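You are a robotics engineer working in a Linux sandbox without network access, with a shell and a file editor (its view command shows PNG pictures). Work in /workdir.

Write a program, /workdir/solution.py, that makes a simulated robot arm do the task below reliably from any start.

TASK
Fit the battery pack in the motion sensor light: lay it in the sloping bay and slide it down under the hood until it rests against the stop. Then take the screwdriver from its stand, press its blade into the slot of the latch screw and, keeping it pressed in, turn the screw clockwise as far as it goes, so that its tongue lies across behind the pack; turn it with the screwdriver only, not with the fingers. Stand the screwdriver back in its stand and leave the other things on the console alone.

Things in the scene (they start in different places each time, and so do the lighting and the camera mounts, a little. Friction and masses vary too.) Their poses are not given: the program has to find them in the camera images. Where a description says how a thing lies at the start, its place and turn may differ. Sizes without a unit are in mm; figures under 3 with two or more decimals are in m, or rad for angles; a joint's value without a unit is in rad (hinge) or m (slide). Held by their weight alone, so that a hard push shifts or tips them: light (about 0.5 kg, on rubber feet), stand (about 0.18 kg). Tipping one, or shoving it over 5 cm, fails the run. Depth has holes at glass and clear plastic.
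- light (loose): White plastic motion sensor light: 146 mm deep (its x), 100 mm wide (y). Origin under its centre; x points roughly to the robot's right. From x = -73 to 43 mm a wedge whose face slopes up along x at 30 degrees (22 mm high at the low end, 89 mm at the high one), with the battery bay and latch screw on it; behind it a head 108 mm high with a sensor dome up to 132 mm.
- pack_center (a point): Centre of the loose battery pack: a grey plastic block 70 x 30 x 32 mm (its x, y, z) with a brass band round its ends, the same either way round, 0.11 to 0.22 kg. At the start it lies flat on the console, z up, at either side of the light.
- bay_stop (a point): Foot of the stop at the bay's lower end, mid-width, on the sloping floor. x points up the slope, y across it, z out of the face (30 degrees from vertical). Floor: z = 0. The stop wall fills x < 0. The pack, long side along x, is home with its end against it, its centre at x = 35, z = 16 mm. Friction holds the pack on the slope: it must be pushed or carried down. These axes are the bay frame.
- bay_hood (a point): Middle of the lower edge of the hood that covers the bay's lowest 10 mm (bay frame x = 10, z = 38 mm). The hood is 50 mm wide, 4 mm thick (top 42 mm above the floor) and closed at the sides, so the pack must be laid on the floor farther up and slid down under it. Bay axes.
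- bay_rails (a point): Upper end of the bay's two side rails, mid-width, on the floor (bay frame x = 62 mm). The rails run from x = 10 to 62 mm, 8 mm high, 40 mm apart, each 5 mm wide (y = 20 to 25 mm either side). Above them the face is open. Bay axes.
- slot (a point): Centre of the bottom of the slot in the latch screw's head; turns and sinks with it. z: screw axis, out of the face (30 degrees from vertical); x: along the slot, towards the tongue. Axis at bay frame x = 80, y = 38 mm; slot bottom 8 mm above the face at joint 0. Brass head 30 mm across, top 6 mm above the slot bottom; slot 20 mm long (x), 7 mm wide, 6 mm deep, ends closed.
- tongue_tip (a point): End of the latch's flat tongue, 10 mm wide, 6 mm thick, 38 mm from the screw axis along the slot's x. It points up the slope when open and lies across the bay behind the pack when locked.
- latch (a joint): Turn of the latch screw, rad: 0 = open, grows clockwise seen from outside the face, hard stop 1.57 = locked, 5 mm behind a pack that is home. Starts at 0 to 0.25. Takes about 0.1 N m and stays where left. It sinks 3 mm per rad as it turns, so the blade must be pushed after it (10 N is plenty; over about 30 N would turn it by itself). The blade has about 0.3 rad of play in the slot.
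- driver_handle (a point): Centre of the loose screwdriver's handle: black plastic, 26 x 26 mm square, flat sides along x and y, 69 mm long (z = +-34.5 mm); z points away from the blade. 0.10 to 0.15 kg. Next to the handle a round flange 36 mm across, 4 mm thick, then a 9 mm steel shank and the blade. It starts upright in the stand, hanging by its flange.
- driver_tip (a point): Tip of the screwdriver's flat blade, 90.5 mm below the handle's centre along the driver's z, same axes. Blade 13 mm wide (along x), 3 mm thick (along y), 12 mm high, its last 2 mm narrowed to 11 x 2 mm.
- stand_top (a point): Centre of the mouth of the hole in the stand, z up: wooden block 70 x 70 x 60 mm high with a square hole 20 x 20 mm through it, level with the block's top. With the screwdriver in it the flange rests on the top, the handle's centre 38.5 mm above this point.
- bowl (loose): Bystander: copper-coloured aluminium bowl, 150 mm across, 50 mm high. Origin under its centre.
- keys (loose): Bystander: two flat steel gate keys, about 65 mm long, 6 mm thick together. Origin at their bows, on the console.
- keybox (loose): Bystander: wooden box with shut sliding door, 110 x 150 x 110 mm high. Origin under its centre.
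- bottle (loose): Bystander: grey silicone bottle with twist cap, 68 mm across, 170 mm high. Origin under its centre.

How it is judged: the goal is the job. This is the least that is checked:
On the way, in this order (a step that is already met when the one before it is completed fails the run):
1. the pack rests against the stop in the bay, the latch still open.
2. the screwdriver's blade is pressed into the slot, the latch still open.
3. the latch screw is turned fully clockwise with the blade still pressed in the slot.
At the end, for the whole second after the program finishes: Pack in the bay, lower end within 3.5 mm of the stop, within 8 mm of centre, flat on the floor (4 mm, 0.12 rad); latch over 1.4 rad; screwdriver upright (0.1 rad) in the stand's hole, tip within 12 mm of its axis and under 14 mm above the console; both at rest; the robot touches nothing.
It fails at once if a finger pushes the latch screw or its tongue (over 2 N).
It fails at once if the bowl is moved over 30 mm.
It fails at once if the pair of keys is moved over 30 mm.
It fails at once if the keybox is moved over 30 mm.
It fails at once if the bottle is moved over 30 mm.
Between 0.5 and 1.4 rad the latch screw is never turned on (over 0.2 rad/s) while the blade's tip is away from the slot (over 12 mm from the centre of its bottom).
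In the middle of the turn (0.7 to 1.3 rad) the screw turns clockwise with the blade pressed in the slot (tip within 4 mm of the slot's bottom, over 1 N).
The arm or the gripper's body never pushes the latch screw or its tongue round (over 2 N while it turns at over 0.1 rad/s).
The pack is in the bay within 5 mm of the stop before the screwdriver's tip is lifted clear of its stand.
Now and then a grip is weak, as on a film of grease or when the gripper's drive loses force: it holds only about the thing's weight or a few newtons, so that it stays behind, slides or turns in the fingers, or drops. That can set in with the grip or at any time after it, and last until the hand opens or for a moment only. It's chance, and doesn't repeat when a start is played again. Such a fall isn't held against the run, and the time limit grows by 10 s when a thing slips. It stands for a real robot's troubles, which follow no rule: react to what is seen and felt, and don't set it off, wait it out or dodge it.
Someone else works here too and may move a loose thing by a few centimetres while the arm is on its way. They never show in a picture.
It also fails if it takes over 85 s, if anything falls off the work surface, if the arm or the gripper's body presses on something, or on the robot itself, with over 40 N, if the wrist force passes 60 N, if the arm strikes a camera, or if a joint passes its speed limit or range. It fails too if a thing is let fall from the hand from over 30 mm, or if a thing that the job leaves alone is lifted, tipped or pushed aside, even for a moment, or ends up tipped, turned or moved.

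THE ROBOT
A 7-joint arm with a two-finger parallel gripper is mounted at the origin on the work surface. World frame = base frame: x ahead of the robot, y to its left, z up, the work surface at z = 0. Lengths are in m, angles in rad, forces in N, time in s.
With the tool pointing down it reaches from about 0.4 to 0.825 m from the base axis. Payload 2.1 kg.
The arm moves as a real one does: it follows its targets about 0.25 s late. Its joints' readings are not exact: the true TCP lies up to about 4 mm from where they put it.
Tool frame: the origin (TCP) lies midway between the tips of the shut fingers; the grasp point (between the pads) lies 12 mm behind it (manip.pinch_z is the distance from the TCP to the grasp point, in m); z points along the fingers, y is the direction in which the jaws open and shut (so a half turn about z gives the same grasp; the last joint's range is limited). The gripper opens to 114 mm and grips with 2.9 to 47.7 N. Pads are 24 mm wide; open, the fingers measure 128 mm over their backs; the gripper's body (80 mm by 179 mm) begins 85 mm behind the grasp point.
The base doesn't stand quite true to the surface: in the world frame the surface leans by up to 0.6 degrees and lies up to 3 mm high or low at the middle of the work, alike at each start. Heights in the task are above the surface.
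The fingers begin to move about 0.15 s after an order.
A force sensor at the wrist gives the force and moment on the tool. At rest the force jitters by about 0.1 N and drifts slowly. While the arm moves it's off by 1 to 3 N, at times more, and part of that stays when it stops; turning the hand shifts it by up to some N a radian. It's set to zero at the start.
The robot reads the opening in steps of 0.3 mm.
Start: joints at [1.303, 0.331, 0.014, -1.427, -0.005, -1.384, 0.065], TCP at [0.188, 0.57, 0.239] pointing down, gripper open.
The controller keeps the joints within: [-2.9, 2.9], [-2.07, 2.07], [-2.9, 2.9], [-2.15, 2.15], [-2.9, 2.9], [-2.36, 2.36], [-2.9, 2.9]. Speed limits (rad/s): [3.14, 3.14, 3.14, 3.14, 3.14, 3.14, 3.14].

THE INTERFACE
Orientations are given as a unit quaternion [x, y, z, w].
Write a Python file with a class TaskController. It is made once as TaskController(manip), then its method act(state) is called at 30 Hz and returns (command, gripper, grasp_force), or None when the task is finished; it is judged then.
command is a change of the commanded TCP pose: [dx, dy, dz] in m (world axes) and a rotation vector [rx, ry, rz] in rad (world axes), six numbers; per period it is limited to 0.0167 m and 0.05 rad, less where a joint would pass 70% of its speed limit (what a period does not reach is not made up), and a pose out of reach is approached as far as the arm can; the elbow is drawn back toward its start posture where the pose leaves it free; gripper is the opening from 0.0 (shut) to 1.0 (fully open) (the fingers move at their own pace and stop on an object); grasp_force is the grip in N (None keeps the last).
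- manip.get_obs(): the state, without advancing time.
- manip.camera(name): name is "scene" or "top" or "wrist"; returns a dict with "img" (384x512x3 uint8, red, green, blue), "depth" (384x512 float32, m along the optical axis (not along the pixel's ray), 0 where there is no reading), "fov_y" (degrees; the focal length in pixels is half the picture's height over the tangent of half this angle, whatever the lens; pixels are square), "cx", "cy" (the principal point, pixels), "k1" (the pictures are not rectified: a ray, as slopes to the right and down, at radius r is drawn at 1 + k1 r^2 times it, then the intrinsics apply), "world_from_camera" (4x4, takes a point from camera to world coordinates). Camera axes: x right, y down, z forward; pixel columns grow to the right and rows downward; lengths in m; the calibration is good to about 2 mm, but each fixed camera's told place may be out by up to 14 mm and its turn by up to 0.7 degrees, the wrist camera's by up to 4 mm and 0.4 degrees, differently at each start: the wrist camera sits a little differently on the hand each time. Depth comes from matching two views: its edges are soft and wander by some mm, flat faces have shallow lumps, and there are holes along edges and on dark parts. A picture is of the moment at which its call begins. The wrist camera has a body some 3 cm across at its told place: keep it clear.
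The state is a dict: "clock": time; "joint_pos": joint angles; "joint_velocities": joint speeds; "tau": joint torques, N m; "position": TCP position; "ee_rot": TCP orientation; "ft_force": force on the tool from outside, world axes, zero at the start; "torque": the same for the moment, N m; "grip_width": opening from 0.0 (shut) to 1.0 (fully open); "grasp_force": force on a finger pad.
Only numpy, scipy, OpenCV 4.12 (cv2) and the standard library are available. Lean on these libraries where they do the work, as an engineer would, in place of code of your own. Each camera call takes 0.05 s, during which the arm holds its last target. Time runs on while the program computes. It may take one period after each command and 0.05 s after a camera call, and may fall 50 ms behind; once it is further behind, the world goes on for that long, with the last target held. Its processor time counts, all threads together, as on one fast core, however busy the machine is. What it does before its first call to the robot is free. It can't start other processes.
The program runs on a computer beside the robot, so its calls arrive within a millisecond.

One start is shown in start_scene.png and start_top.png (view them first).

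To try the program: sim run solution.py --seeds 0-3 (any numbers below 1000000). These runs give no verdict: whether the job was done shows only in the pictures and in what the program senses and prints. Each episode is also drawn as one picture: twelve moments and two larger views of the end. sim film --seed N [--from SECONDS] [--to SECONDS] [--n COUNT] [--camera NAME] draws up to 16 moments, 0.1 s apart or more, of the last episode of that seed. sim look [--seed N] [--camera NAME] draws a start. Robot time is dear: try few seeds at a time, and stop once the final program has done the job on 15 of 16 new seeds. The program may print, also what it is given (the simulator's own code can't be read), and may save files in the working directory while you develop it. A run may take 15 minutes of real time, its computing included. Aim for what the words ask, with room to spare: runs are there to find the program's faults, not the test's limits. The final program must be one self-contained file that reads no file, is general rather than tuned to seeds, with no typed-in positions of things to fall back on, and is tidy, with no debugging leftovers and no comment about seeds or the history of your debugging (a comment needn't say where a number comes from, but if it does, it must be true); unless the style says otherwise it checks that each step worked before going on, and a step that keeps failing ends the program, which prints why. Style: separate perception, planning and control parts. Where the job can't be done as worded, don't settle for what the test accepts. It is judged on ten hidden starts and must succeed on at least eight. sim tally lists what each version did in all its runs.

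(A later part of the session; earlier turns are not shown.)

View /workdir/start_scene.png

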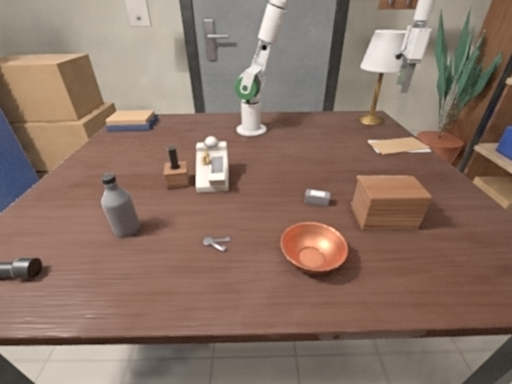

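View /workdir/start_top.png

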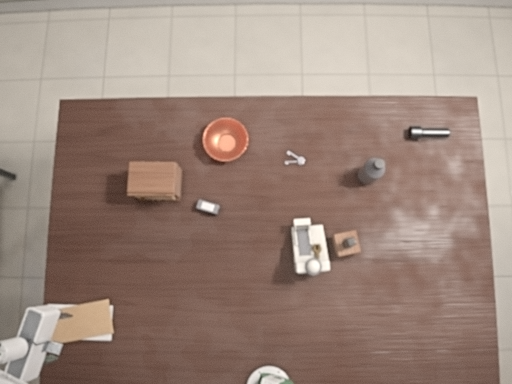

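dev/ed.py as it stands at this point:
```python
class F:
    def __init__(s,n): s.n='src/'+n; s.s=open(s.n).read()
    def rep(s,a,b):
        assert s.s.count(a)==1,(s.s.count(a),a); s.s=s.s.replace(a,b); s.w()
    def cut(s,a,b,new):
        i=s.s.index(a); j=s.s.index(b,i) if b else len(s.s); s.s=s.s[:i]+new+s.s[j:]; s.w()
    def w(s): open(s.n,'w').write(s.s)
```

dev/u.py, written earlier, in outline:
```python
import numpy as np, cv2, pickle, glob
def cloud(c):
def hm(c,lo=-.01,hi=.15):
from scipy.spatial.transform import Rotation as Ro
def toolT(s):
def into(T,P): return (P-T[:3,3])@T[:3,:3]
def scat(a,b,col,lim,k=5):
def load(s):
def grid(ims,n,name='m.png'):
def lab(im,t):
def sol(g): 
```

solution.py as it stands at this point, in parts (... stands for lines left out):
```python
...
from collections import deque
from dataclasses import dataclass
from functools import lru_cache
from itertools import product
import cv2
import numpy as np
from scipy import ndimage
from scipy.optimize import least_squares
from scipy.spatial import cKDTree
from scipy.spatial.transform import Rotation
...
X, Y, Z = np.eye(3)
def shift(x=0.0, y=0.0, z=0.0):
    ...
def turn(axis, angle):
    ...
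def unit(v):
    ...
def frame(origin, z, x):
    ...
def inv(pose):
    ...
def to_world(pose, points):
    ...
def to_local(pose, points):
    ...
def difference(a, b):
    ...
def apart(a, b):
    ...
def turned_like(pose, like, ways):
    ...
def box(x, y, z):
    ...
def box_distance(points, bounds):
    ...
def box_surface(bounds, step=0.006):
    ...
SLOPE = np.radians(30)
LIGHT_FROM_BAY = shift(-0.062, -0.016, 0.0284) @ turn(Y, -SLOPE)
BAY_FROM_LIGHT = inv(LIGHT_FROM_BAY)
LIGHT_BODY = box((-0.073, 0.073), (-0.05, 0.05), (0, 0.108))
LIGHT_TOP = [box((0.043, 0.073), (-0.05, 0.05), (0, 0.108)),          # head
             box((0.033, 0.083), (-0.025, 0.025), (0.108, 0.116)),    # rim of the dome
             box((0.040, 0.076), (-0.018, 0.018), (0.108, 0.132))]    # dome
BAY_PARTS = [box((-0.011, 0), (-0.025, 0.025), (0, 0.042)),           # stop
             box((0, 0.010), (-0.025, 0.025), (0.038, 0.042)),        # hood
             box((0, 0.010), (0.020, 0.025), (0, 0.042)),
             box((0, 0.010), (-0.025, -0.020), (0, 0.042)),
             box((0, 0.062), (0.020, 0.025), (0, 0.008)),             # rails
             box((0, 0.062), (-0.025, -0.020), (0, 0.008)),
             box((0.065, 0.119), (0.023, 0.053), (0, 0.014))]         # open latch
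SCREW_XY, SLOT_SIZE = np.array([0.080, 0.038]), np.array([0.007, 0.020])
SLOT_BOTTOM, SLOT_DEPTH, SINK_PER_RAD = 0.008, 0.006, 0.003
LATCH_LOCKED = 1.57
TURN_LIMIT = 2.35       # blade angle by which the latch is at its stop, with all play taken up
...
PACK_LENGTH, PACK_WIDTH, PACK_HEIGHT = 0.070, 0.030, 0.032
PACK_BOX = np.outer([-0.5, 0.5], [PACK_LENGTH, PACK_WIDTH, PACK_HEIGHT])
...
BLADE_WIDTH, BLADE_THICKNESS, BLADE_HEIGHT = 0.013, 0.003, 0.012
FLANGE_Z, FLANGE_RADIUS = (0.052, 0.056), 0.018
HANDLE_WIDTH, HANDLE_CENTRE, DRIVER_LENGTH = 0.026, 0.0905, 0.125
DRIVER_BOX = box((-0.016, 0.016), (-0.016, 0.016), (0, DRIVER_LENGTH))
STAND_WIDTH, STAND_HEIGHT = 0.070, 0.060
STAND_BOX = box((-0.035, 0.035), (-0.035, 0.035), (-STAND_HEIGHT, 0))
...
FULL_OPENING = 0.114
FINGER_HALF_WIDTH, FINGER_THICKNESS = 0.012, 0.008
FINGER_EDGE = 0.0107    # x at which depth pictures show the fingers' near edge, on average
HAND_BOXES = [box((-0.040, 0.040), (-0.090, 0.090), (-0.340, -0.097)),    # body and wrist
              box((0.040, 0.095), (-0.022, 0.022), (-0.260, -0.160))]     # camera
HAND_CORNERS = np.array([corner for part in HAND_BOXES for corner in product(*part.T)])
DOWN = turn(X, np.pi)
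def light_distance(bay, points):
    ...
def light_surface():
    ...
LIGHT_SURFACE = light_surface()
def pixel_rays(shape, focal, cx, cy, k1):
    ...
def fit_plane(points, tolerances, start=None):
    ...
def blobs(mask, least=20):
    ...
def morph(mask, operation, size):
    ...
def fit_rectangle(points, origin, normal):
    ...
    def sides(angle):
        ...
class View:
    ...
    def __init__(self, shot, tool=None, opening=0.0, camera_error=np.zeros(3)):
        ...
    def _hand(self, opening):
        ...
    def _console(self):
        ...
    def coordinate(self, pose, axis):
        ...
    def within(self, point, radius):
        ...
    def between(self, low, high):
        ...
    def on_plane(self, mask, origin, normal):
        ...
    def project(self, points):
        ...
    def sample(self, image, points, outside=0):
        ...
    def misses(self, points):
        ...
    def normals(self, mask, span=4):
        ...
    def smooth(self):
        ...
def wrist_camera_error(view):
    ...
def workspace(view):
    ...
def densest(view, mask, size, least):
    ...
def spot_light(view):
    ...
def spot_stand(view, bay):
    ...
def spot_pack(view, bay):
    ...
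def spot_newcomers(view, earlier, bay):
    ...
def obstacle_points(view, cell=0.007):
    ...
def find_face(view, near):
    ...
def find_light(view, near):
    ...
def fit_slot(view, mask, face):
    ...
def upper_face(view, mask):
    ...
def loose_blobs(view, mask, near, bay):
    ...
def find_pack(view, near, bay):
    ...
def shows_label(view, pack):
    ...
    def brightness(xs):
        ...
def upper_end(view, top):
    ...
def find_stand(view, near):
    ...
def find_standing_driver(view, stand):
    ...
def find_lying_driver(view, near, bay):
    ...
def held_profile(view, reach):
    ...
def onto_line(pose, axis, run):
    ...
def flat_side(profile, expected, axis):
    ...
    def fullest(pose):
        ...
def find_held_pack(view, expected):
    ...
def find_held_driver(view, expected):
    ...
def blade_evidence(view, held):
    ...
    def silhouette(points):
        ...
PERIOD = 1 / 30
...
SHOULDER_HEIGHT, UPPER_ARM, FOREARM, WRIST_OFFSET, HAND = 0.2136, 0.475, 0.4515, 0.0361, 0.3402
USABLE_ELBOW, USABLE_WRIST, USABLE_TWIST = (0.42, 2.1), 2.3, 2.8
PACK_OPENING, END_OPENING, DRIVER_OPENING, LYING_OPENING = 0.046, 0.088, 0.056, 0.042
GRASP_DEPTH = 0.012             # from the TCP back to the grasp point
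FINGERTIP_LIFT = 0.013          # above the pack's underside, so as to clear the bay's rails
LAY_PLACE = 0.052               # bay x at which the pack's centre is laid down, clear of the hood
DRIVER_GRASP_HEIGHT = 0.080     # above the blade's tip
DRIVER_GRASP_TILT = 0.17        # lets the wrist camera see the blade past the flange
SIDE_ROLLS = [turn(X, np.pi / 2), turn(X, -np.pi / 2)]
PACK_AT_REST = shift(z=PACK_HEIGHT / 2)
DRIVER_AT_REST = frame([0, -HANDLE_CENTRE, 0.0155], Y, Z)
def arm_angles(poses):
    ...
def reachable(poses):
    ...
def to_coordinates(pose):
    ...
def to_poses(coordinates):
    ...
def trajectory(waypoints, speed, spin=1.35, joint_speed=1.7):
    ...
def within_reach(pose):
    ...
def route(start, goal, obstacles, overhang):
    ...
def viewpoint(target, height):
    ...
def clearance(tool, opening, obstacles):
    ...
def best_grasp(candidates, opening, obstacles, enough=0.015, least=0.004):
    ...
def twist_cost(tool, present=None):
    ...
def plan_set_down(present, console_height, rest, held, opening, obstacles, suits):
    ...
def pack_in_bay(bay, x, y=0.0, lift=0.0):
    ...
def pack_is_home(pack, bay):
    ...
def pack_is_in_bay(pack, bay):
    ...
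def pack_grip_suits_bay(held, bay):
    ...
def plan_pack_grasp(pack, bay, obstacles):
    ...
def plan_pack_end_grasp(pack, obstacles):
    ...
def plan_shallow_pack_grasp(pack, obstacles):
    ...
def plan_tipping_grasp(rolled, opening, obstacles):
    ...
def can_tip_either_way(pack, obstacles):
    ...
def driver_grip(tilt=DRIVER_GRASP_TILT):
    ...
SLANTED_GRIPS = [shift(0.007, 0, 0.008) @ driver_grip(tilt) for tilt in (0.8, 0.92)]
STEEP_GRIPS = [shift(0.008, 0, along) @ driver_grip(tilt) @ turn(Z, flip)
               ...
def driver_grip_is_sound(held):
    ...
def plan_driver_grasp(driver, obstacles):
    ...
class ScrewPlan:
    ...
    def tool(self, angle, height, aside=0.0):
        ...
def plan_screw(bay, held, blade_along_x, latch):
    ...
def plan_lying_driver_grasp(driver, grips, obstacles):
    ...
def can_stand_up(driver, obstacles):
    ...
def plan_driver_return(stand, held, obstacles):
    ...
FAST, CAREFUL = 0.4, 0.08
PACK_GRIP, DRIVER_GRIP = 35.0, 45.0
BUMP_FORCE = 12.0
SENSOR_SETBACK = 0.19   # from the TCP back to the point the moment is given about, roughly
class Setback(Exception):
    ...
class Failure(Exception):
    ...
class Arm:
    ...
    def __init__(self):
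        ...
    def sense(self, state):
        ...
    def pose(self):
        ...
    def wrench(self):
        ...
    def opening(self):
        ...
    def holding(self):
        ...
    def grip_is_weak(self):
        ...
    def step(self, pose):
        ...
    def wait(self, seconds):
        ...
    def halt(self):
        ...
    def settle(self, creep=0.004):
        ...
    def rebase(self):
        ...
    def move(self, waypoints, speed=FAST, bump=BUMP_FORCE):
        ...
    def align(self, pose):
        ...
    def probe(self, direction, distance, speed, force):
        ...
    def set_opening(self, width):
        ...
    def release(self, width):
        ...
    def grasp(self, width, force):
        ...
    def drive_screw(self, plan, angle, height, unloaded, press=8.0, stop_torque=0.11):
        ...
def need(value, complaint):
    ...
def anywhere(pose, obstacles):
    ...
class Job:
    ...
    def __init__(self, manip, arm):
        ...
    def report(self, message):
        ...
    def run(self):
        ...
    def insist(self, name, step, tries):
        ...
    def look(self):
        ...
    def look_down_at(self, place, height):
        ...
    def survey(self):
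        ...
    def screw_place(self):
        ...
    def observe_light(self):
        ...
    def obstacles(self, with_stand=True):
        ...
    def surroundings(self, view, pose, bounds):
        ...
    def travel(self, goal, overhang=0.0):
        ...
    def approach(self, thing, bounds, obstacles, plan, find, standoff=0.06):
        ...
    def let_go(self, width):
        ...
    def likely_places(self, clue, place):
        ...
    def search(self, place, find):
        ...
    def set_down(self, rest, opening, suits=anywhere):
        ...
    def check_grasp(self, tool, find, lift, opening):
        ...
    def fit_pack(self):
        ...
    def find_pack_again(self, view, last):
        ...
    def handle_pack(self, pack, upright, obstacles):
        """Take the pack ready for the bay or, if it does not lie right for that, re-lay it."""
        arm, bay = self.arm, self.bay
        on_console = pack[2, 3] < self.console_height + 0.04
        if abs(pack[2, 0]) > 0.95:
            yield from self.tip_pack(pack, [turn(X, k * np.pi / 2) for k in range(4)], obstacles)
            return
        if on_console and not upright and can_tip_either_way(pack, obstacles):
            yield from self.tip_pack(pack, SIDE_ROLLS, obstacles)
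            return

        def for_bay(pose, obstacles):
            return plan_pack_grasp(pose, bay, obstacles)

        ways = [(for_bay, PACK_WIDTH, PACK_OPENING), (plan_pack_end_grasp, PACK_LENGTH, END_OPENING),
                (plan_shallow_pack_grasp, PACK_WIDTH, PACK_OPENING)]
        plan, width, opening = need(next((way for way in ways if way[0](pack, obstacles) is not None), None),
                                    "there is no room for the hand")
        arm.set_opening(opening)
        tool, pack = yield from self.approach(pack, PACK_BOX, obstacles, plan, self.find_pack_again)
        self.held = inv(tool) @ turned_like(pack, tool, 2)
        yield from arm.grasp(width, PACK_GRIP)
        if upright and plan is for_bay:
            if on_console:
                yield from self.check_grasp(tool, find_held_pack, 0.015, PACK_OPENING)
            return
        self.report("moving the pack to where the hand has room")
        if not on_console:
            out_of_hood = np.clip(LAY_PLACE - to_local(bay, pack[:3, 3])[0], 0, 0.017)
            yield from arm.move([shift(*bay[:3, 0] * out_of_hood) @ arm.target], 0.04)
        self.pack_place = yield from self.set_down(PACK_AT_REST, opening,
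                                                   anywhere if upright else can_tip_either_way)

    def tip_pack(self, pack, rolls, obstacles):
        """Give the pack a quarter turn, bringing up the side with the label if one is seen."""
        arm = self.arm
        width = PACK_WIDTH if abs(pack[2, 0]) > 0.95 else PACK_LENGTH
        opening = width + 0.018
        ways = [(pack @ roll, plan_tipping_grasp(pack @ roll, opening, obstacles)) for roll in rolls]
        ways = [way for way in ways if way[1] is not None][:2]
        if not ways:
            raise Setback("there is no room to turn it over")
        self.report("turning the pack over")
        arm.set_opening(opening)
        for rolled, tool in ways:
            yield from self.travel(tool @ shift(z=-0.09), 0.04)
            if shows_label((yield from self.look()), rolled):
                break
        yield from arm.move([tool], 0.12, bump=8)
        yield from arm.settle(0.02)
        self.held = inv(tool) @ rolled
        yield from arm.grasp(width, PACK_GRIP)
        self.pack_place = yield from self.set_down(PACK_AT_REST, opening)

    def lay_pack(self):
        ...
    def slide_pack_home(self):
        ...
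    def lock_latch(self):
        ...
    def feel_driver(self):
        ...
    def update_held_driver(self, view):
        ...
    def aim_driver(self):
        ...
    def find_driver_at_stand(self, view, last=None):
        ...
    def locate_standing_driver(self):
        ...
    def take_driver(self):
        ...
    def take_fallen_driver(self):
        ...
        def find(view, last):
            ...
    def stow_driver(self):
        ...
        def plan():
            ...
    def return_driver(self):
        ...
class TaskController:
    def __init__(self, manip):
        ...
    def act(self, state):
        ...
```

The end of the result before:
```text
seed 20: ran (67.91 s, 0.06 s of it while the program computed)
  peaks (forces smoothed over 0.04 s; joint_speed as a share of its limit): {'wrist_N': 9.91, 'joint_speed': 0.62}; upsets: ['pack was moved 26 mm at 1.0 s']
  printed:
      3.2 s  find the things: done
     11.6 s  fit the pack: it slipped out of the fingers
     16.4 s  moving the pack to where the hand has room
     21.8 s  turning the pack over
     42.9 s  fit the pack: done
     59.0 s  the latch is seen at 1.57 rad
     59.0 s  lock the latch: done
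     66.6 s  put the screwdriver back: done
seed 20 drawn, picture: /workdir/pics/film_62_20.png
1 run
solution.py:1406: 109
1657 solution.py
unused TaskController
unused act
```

```bash
cd /workdir; python3 - <<'E'
import sys,re;sys.path.insert(0,'dev')
from ed import F
f=F('f_job.py')
f.cut("        plan, width, opening = need(next(","        arm.set_opening(opening)\n        tool, pack",'''        usable = (way for way in ways if way[0](pack, obstacles) is not None)
        plan, width, opening = need(next(usable, None), "there is no room for the hand")
''')
E
cat src/*.py > solution.py; sim run solution.py --seeds 100-107
```

```text
seed 100: ran (42.08 s)
  peaks (forces smoothed over 0.04 s; joint_speed as a share of its limit): {'wrist_N': 9.52, 'joint_speed': 0.45}
  printed:
      3.5 s  find the things: done
     16.1 s  fit the pack: done
     33.0 s  the latch is seen at 1.58 rad
     33.0 s  lock the latch: done
     40.7 s  put the screwdriver back: done
seed 101: ran (43.52 s)
  peaks (forces smoothed over 0.04 s; joint_speed as a share of its limit): {'wrist_N': 10.53, 'joint_speed': 0.48}
  printed:
      3.4 s  find the things: done
     17.1 s  fit the pack: done
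     33.2 s  the latch is seen at 1.57 rad
     33.2 s  lock the latch: done
     42.2 s  put the screwdriver back: done
seed 102: ran (50.98 s)
  peaks (forces smoothed over 0.04 s; joint_speed as a share of its limit): {'wrist_N': 9.59, 'joint_speed': 0.51}; upsets: ['pack was moved 26 mm at 4.1 s']
  printed:
      3.1 s  find the things: done
     17.3 s  fit the pack: done
     25.4 s  lock the latch: the grip on it was weak
     42.5 s  the latch is seen at 1.57 rad
     42.5 s  lock the latch: done
     49.6 s  put the screwdriver back: done
seed 103: ran (41.48 s)
  peaks (forces smoothed over 0.04 s; joint_speed as a share of its limit): {'wrist_N': 12.27, 'joint_speed': 0.57}; upsets: ['pack was moved 18 mm at 4.0 s']
  printed:
      3.1 s  find the things: done
     15.7 s  fit the pack: done
     32.5 s  the latch is seen at 1.55 rad
     32.5 s  lock the latch: done
     40.1 s  put the screwdriver back: done
seed 104: ran (41.08 s)
  peaks (forces smoothed over 0.04 s; joint_speed as a share of its limit): {'wrist_N': 8.58, 'joint_speed': 0.49}
  printed:
      3.4 s  find the things: done
     15.5 s  fit the pack: done
     30.6 s  the latch is seen at 1.56 rad
     30.6 s  lock the latch: done
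     39.7 s  put the screwdriver back: done
seed 105: ran (42.72 s)
  peaks (forces smoothed over 0.04 s; joint_speed as a share of its limit): {'wrist_N': 9.83, 'joint_speed': 0.37}; upsets: ['pack was moved 29 mm at 4.3 s']
  printed:
      3.5 s  find the things: done
     15.7 s  fit the pack: done
     32.5 s  the latch is seen at 1.57 rad
     32.5 s  lock the latch: done
     41.4 s  put the screwdriver back: done
seed 106: ran (42.88 s)
  peaks (forces smoothed over 0.04 s; joint_speed as a share of its limit): {'wrist_N': 10.34, 'joint_speed': 0.53}
  printed:
      3.2 s  find the things: done
     17.5 s  fit the pack: done
     34.2 s  the latch is seen at 1.58 rad
     34.2 s  lock the latch: done
     41.5 s  put the screwdriver back: done
seed 107: ran (41.78 s)
  peaks (forces smoothed over 0.04 s; joint_speed as a share of its limit): {'wrist_N': 11.56, 'joint_speed': 0.49}
  printed:
      3.2 s  find the things: done
     15.8 s  fit the pack: done
     31.9 s  the latch is seen at 1.57 rad
     31.9 s  lock the latch: done
     40.4 s  put the screwdriver back: done
seed 100 drawn, picture: /workdir/pics/film_70_100.png
seed 101 drawn, picture: /workdir/pics/film_70_101.png
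seed 102 drawn, picture: /workdir/pics/film_70_102.png
seed 103 drawn, picture: /workdir/pics/film_70_103.png
seed 104 drawn, picture: /workdir/pics/film_70_104.png
seed 105 drawn, picture: /workdir/pics/film_70_105.png
seed 106 drawn, picture: /workdir/pics/film_70_106.png
seed 107 drawn, picture: /workdir/pics/film_70_107.png
8 run
```

```bash
cd /workdir; sim run solution.py --seeds 108-115 | grep -v drawn; cat > dev/ends.py <<'E'
from u import *
import sys
ims=[]
for s in range(int(sys.argv[1]),int(sys.argv[2])+1):
    im=cv2.imread(sorted(glob.glob(f'pics/film_*_{s}.png'))[-1]);ims.append(lab(cv2.resize(im[675+110:675+390,600+90:600+510],None,fx=1.2,fy=1.2,interpolation=cv2.INTER_CUBIC),s))
grid(ims,4)
E
python3 dev/ends.py 100 115
```

View /workdir/m.png

```text
seed 108: ran (45.22 s)
  peaks (forces smoothed over 0.04 s; joint_speed as a share of its limit): {'wrist_N': 8.94, 'joint_speed': 0.42}; upsets: ['pack was moved 27 mm at 3.6 s']
  printed:
      3.2 s  find the things: done
     15.0 s  fit the pack: done
     30.6 s  the latch is seen at 1.56 rad
     30.6 s  lock the latch: done
     36.5 s  put the screwdriver back: the screwdriver turned in the fingers
     43.9 s  put the screwdriver back: done
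seed 109: ran (47.77 s)
  peaks (forces smoothed over 0.04 s; joint_speed as a share of its limit): {'wrist_N': 10.91, 'joint_speed': 0.48}
  printed:
      3.5 s  find the things: done
      9.7 s  fit the pack: the grip on it was weak
     21.7 s  fit the pack: done
     38.9 s  the latch is seen at 1.57 rad
     38.9 s  lock the latch: done
     46.4 s  put the screwdriver back: done
seed 110: ran (42.95 s)
  peaks (forces smoothed over 0.04 s; joint_speed as a share of its limit): {'wrist_N': 9.1, 'joint_speed': 0.5}
  printed:
      3.6 s  find the things: done
     17.2 s  fit the pack: done
     32.5 s  the latch is seen at 1.58 rad
     32.5 s  lock the latch: done
     41.6 s  put the screwdriver back: done
seed 111: ran (40.38 s)
  peaks (forces smoothed over 0.04 s; joint_speed as a share of its limit): {'wrist_N': 12.18, 'joint_speed': 0.54}
  printed:
      3.2 s  find the things: done
     16.0 s  fit the pack: done
     31.4 s  the latch is seen at 1.55 rad
     31.4 s  lock the latch: done
     39.0 s  put the screwdriver back: done
seed 112: ran (43.08 s)
  peaks (forces smoothed over 0.04 s; joint_speed as a share of its limit): {'wrist_N': 9.22, 'joint_speed': 0.39}
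  printed:
      3.2 s  find the things: done
     16.7 s  fit the pack: done
     33.2 s  the latch is seen at 1.56 rad
     33.2 s  lock the latch: done
     41.7 s  put the screwdriver back: done
seed 113: ran (41.38 s)
  peaks (forces smoothed over 0.04 s; joint_speed as a share of its limit): {'wrist_N': 9.32, 'joint_speed': 0.37}
  printed:
      3.3 s  find the things: done
     15.4 s  fit the pack: done
     31.6 s  the latch is seen at 1.57 rad
     31.6 s  lock the latch: done
     40.0 s  put the screwdriver back: done
seed 114: ran (41.75 s)
  peaks (forces smoothed over 0.04 s; joint_speed as a share of its limit): {'wrist_N': 11.42, 'joint_speed': 0.55}
  printed:
      3.3 s  find the things: done
     15.8 s  fit the pack: done
     32.9 s  the latch is seen at 1.57 rad
     32.9 s  lock the latch: done
     40.4 s  put the screwdriver back: done
seed 115: ran (48.03 s)
  peaks (forces smoothed over 0.04 s; joint_speed as a share of its limit): {'wrist_N': 11.14, 'joint_speed': 0.37}
  printed:
      3.0 s  find the things: done
     14.8 s  fit the pack: done
     21.9 s  lock the latch: the grip on it was weak
     38.2 s  the latch is seen at 1.59 rad
     38.2 s  lock the latch: done
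     46.7 s  put the screwdriver back: done
8 run
```

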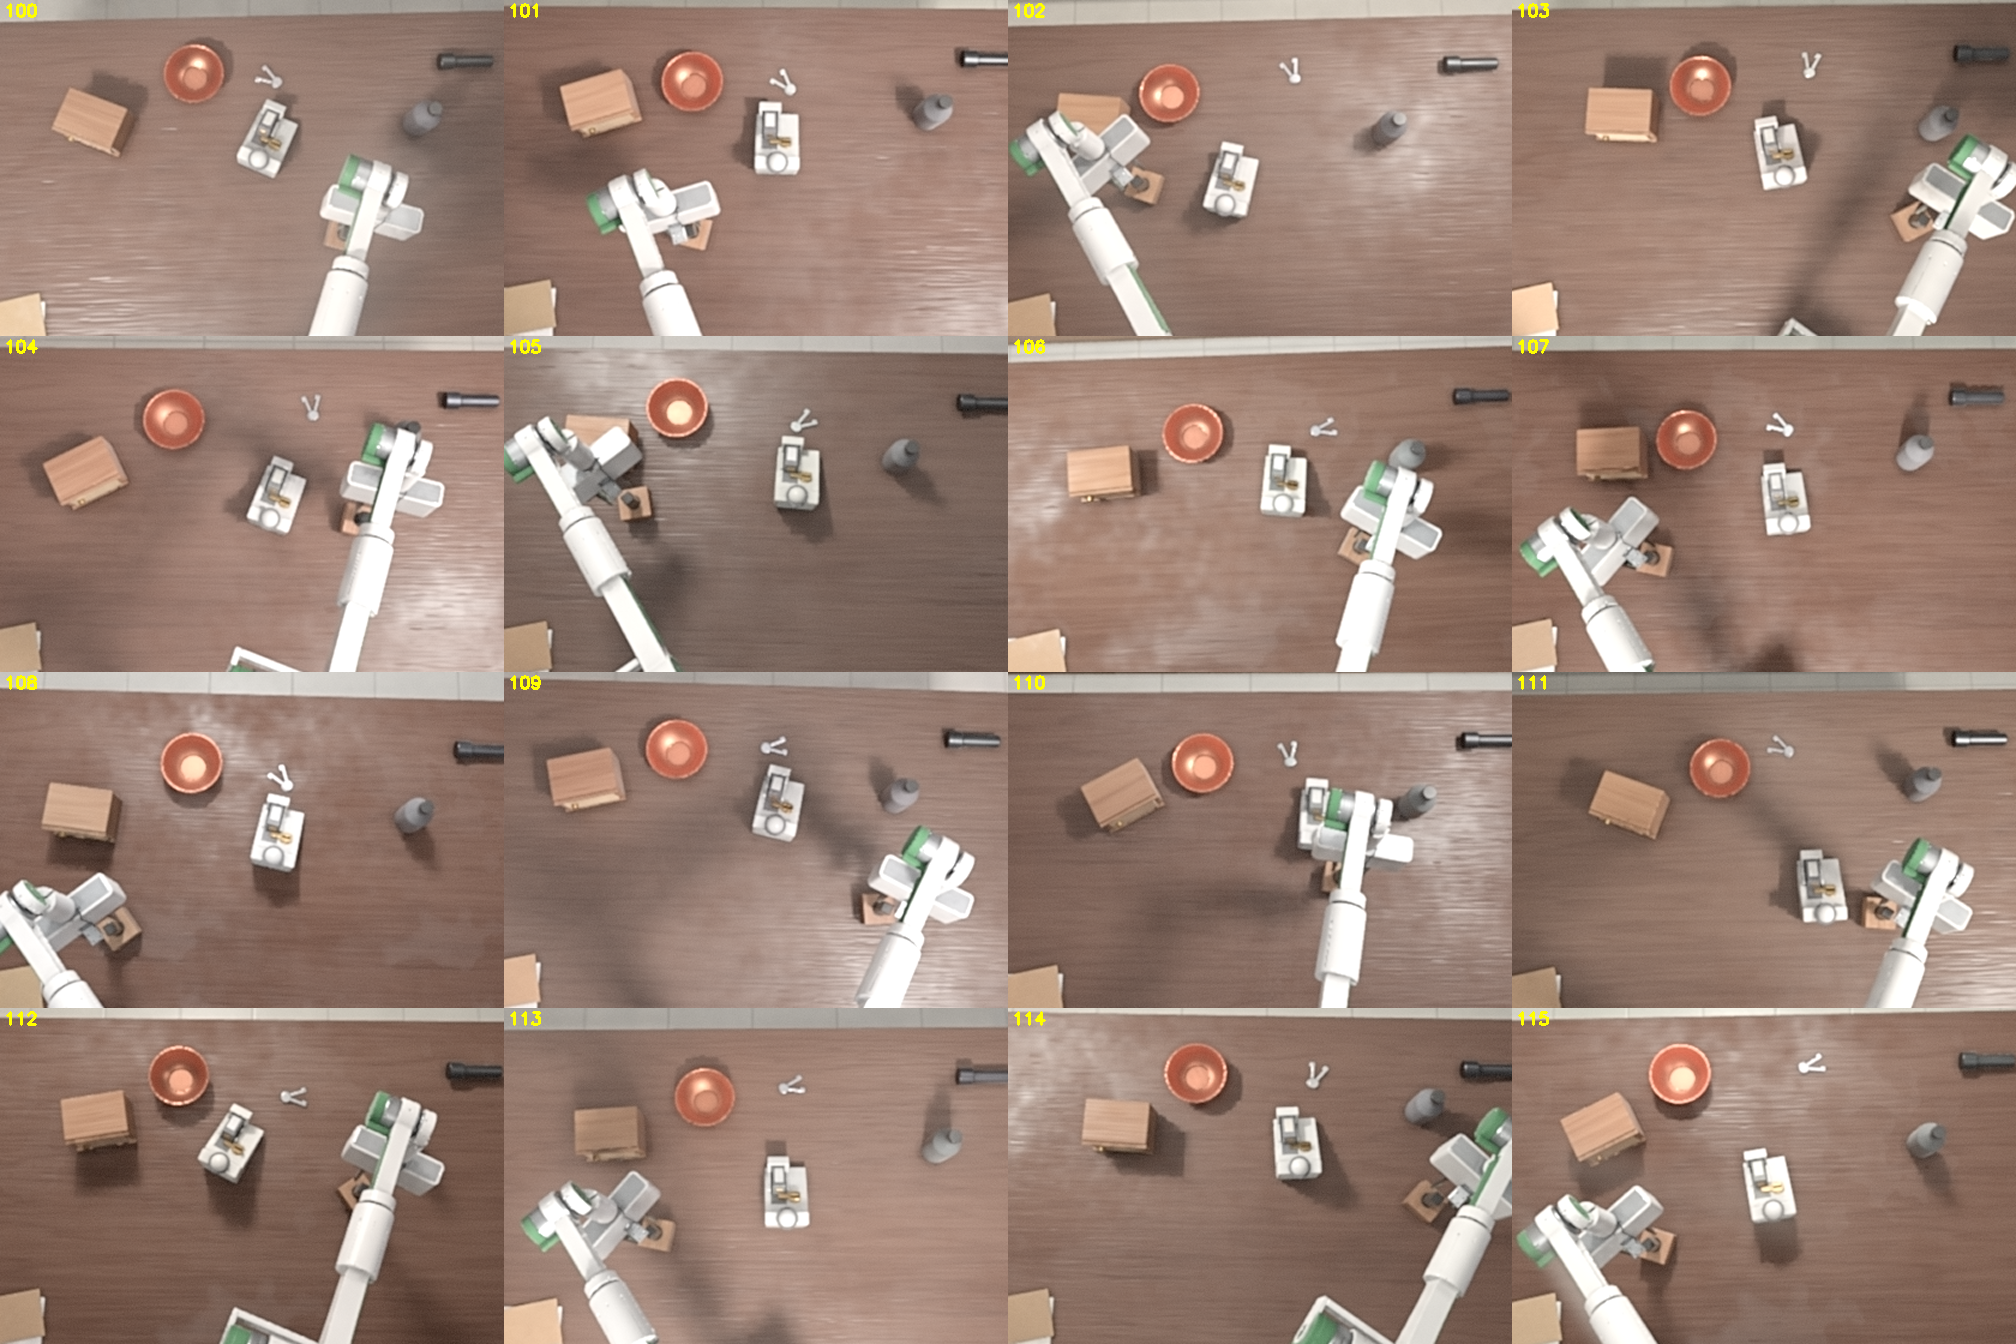

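```bash
cd /workdir; sim film --seed 110 --from 26 --to 42.9 --n 8 --camera wrist; sim film --seed 108 --from 33 --to 45 --n 8 --camera wrist; python3 -c "
import cv2,glob,os,numpy as np
a=[cv2.imread(max(glob.glob(f'pics/part_*_{s}.png'),key=os.path.getmtime)) for s in (110,108)];cv2.imwrite('m.png',np.vstack(a))"; sim tally | tail -12; grep -n -i -E "seed|dbg|debug|open\(|pickle|TODO" solution.py; grep -n "print(" solution.py; grep -n -E "^(import|from)" solution.py; grep -n "#" solution.py | grep -v -E "# (====|----)"
```

View /workdir/m.png

```text
picture: /workdir/pics/part_1_110.png
picture: /workdir/pics/part_2_108.png
version 7, dev/run.py: 6 runs, on seeds 7-12; peak wrist force 12 N, highest fall 0 mm, largest shift of a thing to be left alone 0 mm
version 8, dev/run.py: 3 runs, on seeds 13-15; peak wrist force 7 N, highest fall 144 mm, largest shift of a thing to be left alone 46 mm
version 9, dev/run.py: 3 runs, on seeds 13-15; peak wrist force 12 N, highest fall 144 mm, largest shift of a thing to be left alone 0 mm
version 10, dev/run.py: 2 runs, on seeds 16-17; peak wrist force 10 N, highest fall 137 mm, largest shift of a thing to be left alone 0 mm
version 11, dev/run.py: 1 runs, on seeds 18; peak wrist force 16 N, highest fall 1 mm, largest shift of a thing to be left alone 0 mm
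version 12, dev/run.py: 2 runs, on seeds 19-20; peak wrist force 11 N, highest fall 16 mm, largest shift of a thing to be left alone 0 mm
version 13, dev/run.py: 1 runs, on seeds 7; peak wrist force 8 N, highest fall 0 mm, largest shift of a thing to be left alone 0 mm
version 14, dev/run.py: 1 runs, on seeds 21; peak wrist force 10 N, highest fall 143 mm, largest shift of a thing to be left alone 0 mm
version 15, dev/run.py: 2 runs, on seeds 19-20; peak wrist force 9 N, highest fall 24 mm, largest shift of a thing to be left alone 0 mm
version 16, dev/run.py: 1 runs, on seeds 21; peak wrist force 12 N, highest fall 125 mm, largest shift of a thing to be left alone 0 mm
version 17, dev/run.py: 1 runs, on seeds 20; peak wrist force 10 N, highest fall 12 mm, largest shift of a thing to be left alone 0 mm
version 18, solution.py as it stands: 16 runs, on seeds 100-115; peak wrist force 12 N, highest fall 0 mm, largest shift of a thing to be left alone 0 mm
1176:        print(f"{self.arm.state['clock']:5.1f} s  {message}")
7:from collections import deque
8:from dataclasses import dataclass
9:from functools import lru_cache
10:from itertools import product
12:import cv2
13:import numpy as np
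14:from scipy import ndimage
15:from scipy.optimize import least_squares
16:from scipy.spatial import cKDTree
17:from scipy.spatial.transform import Rotation
22:# Geometry
98:# The light. Bay frame: origin at the foot of the stop, x up the slope, z out of the face.
103:LIGHT_TOP = [box((0.043, 0.073), (-0.05, 0.05), (0, 0.108)),          # head
104:             box((0.033, 0.083), (-0.025, 0.025), (0.108, 0.116)),    # rim of the dome
105:             box((0.040, 0.076), (-0.018, 0.018), (0.108, 0.132))]    # dome
106:BAY_PARTS = [box((-0.011, 0), (-0.025, 0.025), (0, 0.042)),           # stop
107:             box((0, 0.010), (-0.025, 0.025), (0.038, 0.042)),        # hood
110:             box((0, 0.062), (0.020, 0.025), (0, 0.008)),             # rails
112:             box((0.065, 0.119), (0.023, 0.053), (0, 0.014))]         # open latch
116:TURN_LIMIT = 2.35       # blade angle by which the latch is at its stop, with all play taken up
118:# The pack, in a frame at its centre.
122:# The screwdriver, in a frame at its tip with z towards the handle; the stand, at its mouth.
130:# The hand, in the tool frame. The wrist camera is on its +x side.
133:FINGER_EDGE = 0.0107    # x at which depth pictures show the fingers' near edge, on average
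134:HAND_BOXES = [box((-0.040, 0.040), (-0.090, 0.090), (-0.340, -0.097)),    # body and wrist
135:              box((0.040, 0.095), (-0.022, 0.022), (-0.260, -0.160))]     # camera
162:# Perception
403:    # The tops of the hood and of a pack in the bay have the same slope, but lie higher.
425:    for share in (0.6, 0.72, 0.85):     # glare also lightens the slot
445:    for _ in range(2):      # the head's height depends on the angle
451:    # Seen at a slant, the far wall may be lit and so cut the dark patch short.
572:# The flat pads leave a held thing free only to slide and turn in the tool's x-z plane.
632:    # Both ends of the side are rounded off in depth and would tilt the line.
663:# Planning
668:# The arm: link lengths fitted to its joint and TCP readings, and the joint ranges to plan in.
673:GRASP_DEPTH = 0.012             # from the TCP back to the grasp point
674:FINGERTIP_LIFT = 0.013          # above the pack's underside, so as to clear the bay's rails
675:LAY_PLACE = 0.052               # bay x at which the pack's centre is laid down, clear of the hood
676:DRIVER_GRASP_HEIGHT = 0.080     # above the blade's tip
677:DRIVER_GRASP_TILT = 0.17        # lets the wrist camera see the blade past the flange
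909:# Grips on a lying screwdriver: slanted ones let the hand stand it up, steep ones only move it.
970:# Control
972:# Every motion is a generator that yields one pose change per period.
977:SENSOR_SETBACK = 0.19   # from the TCP back to the point the moment is given about, roughly
994:        self.held_width = None      # opening at which the held thing was gripped
995:        self.lost_at = None         # where the hand was when a thing last slipped out
1136:                # The sensor drifts as the hand turns, so the stop shows as a rise over the recent past.
1147:# The job
1167:        self.parked = None          # a tool pose that leaves the fixed cameras' view free
1168:        self.first_views = None     # what those cameras saw at the start
1170:        self.bystanders = None      # rough points of everything else on the console
1172:        self.held = None            # pose of the held thing in the tool frame
1173:        self.blade_vote = 0.0       # summed evidence of which way the held blade lies
1318:            # Look wide, and farther out: the light's face throws what lands on it that way.
1372:            # It starts the right way up; only a fall can change that.
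1583:            # The view from above was the more exact one; this one only tells if it was moved.
1590:            arm.lost_at = to_world(driver, Z * HANDLE_CENTRE)     # where to look, should this fail
```

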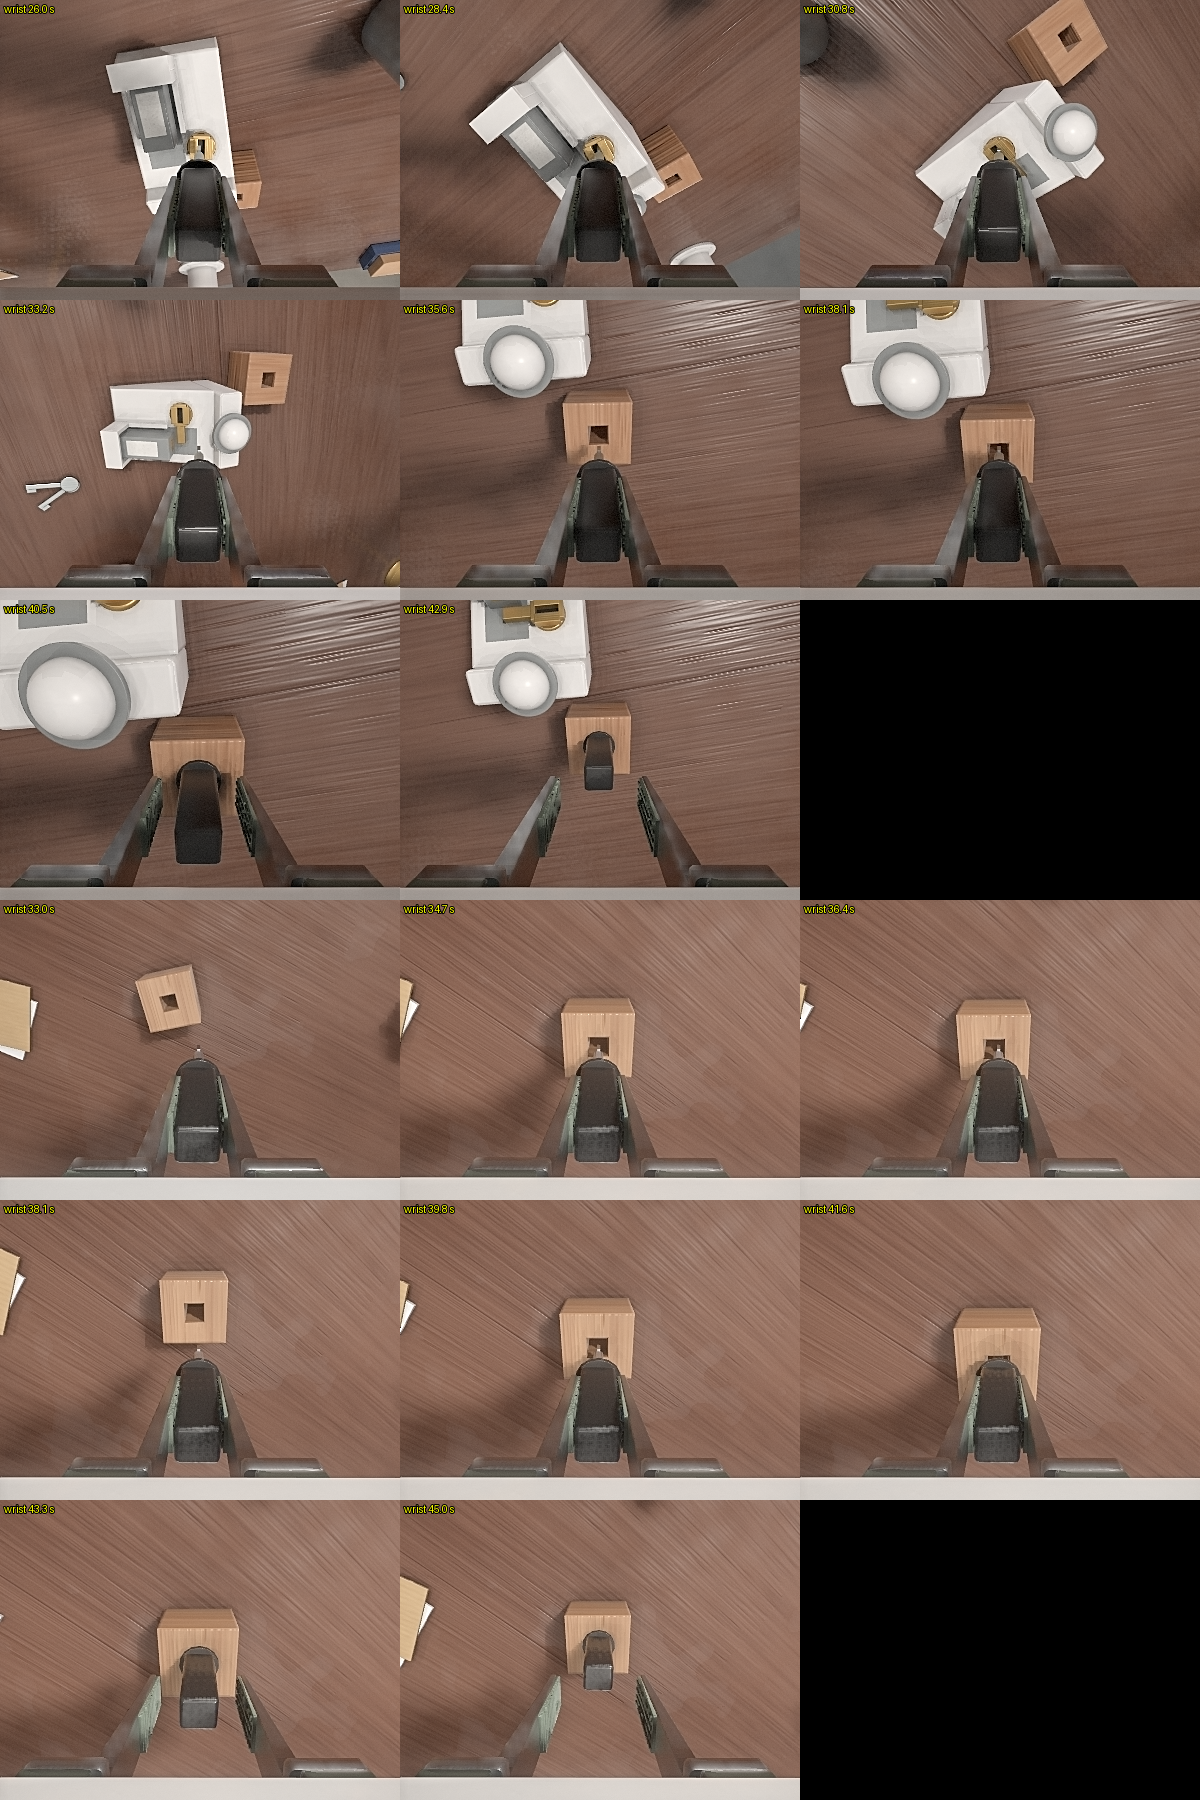

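```bash
cd /workdir; grep -c least_squares solution.py; sed -i '/^from scipy.optimize import least_squares$/d' solution.py src/a_head.py; python3 -c "import solution; print(solution.TaskController(None))"; rm -rf data/*.pkl m.png m2.png o.txt __pycache__; ls
```

```text
1
<solution.TaskController object at 0x7f6dfba0b770>
data
dev
pics
solution.py
src
start_scene.png
start_top.png
```

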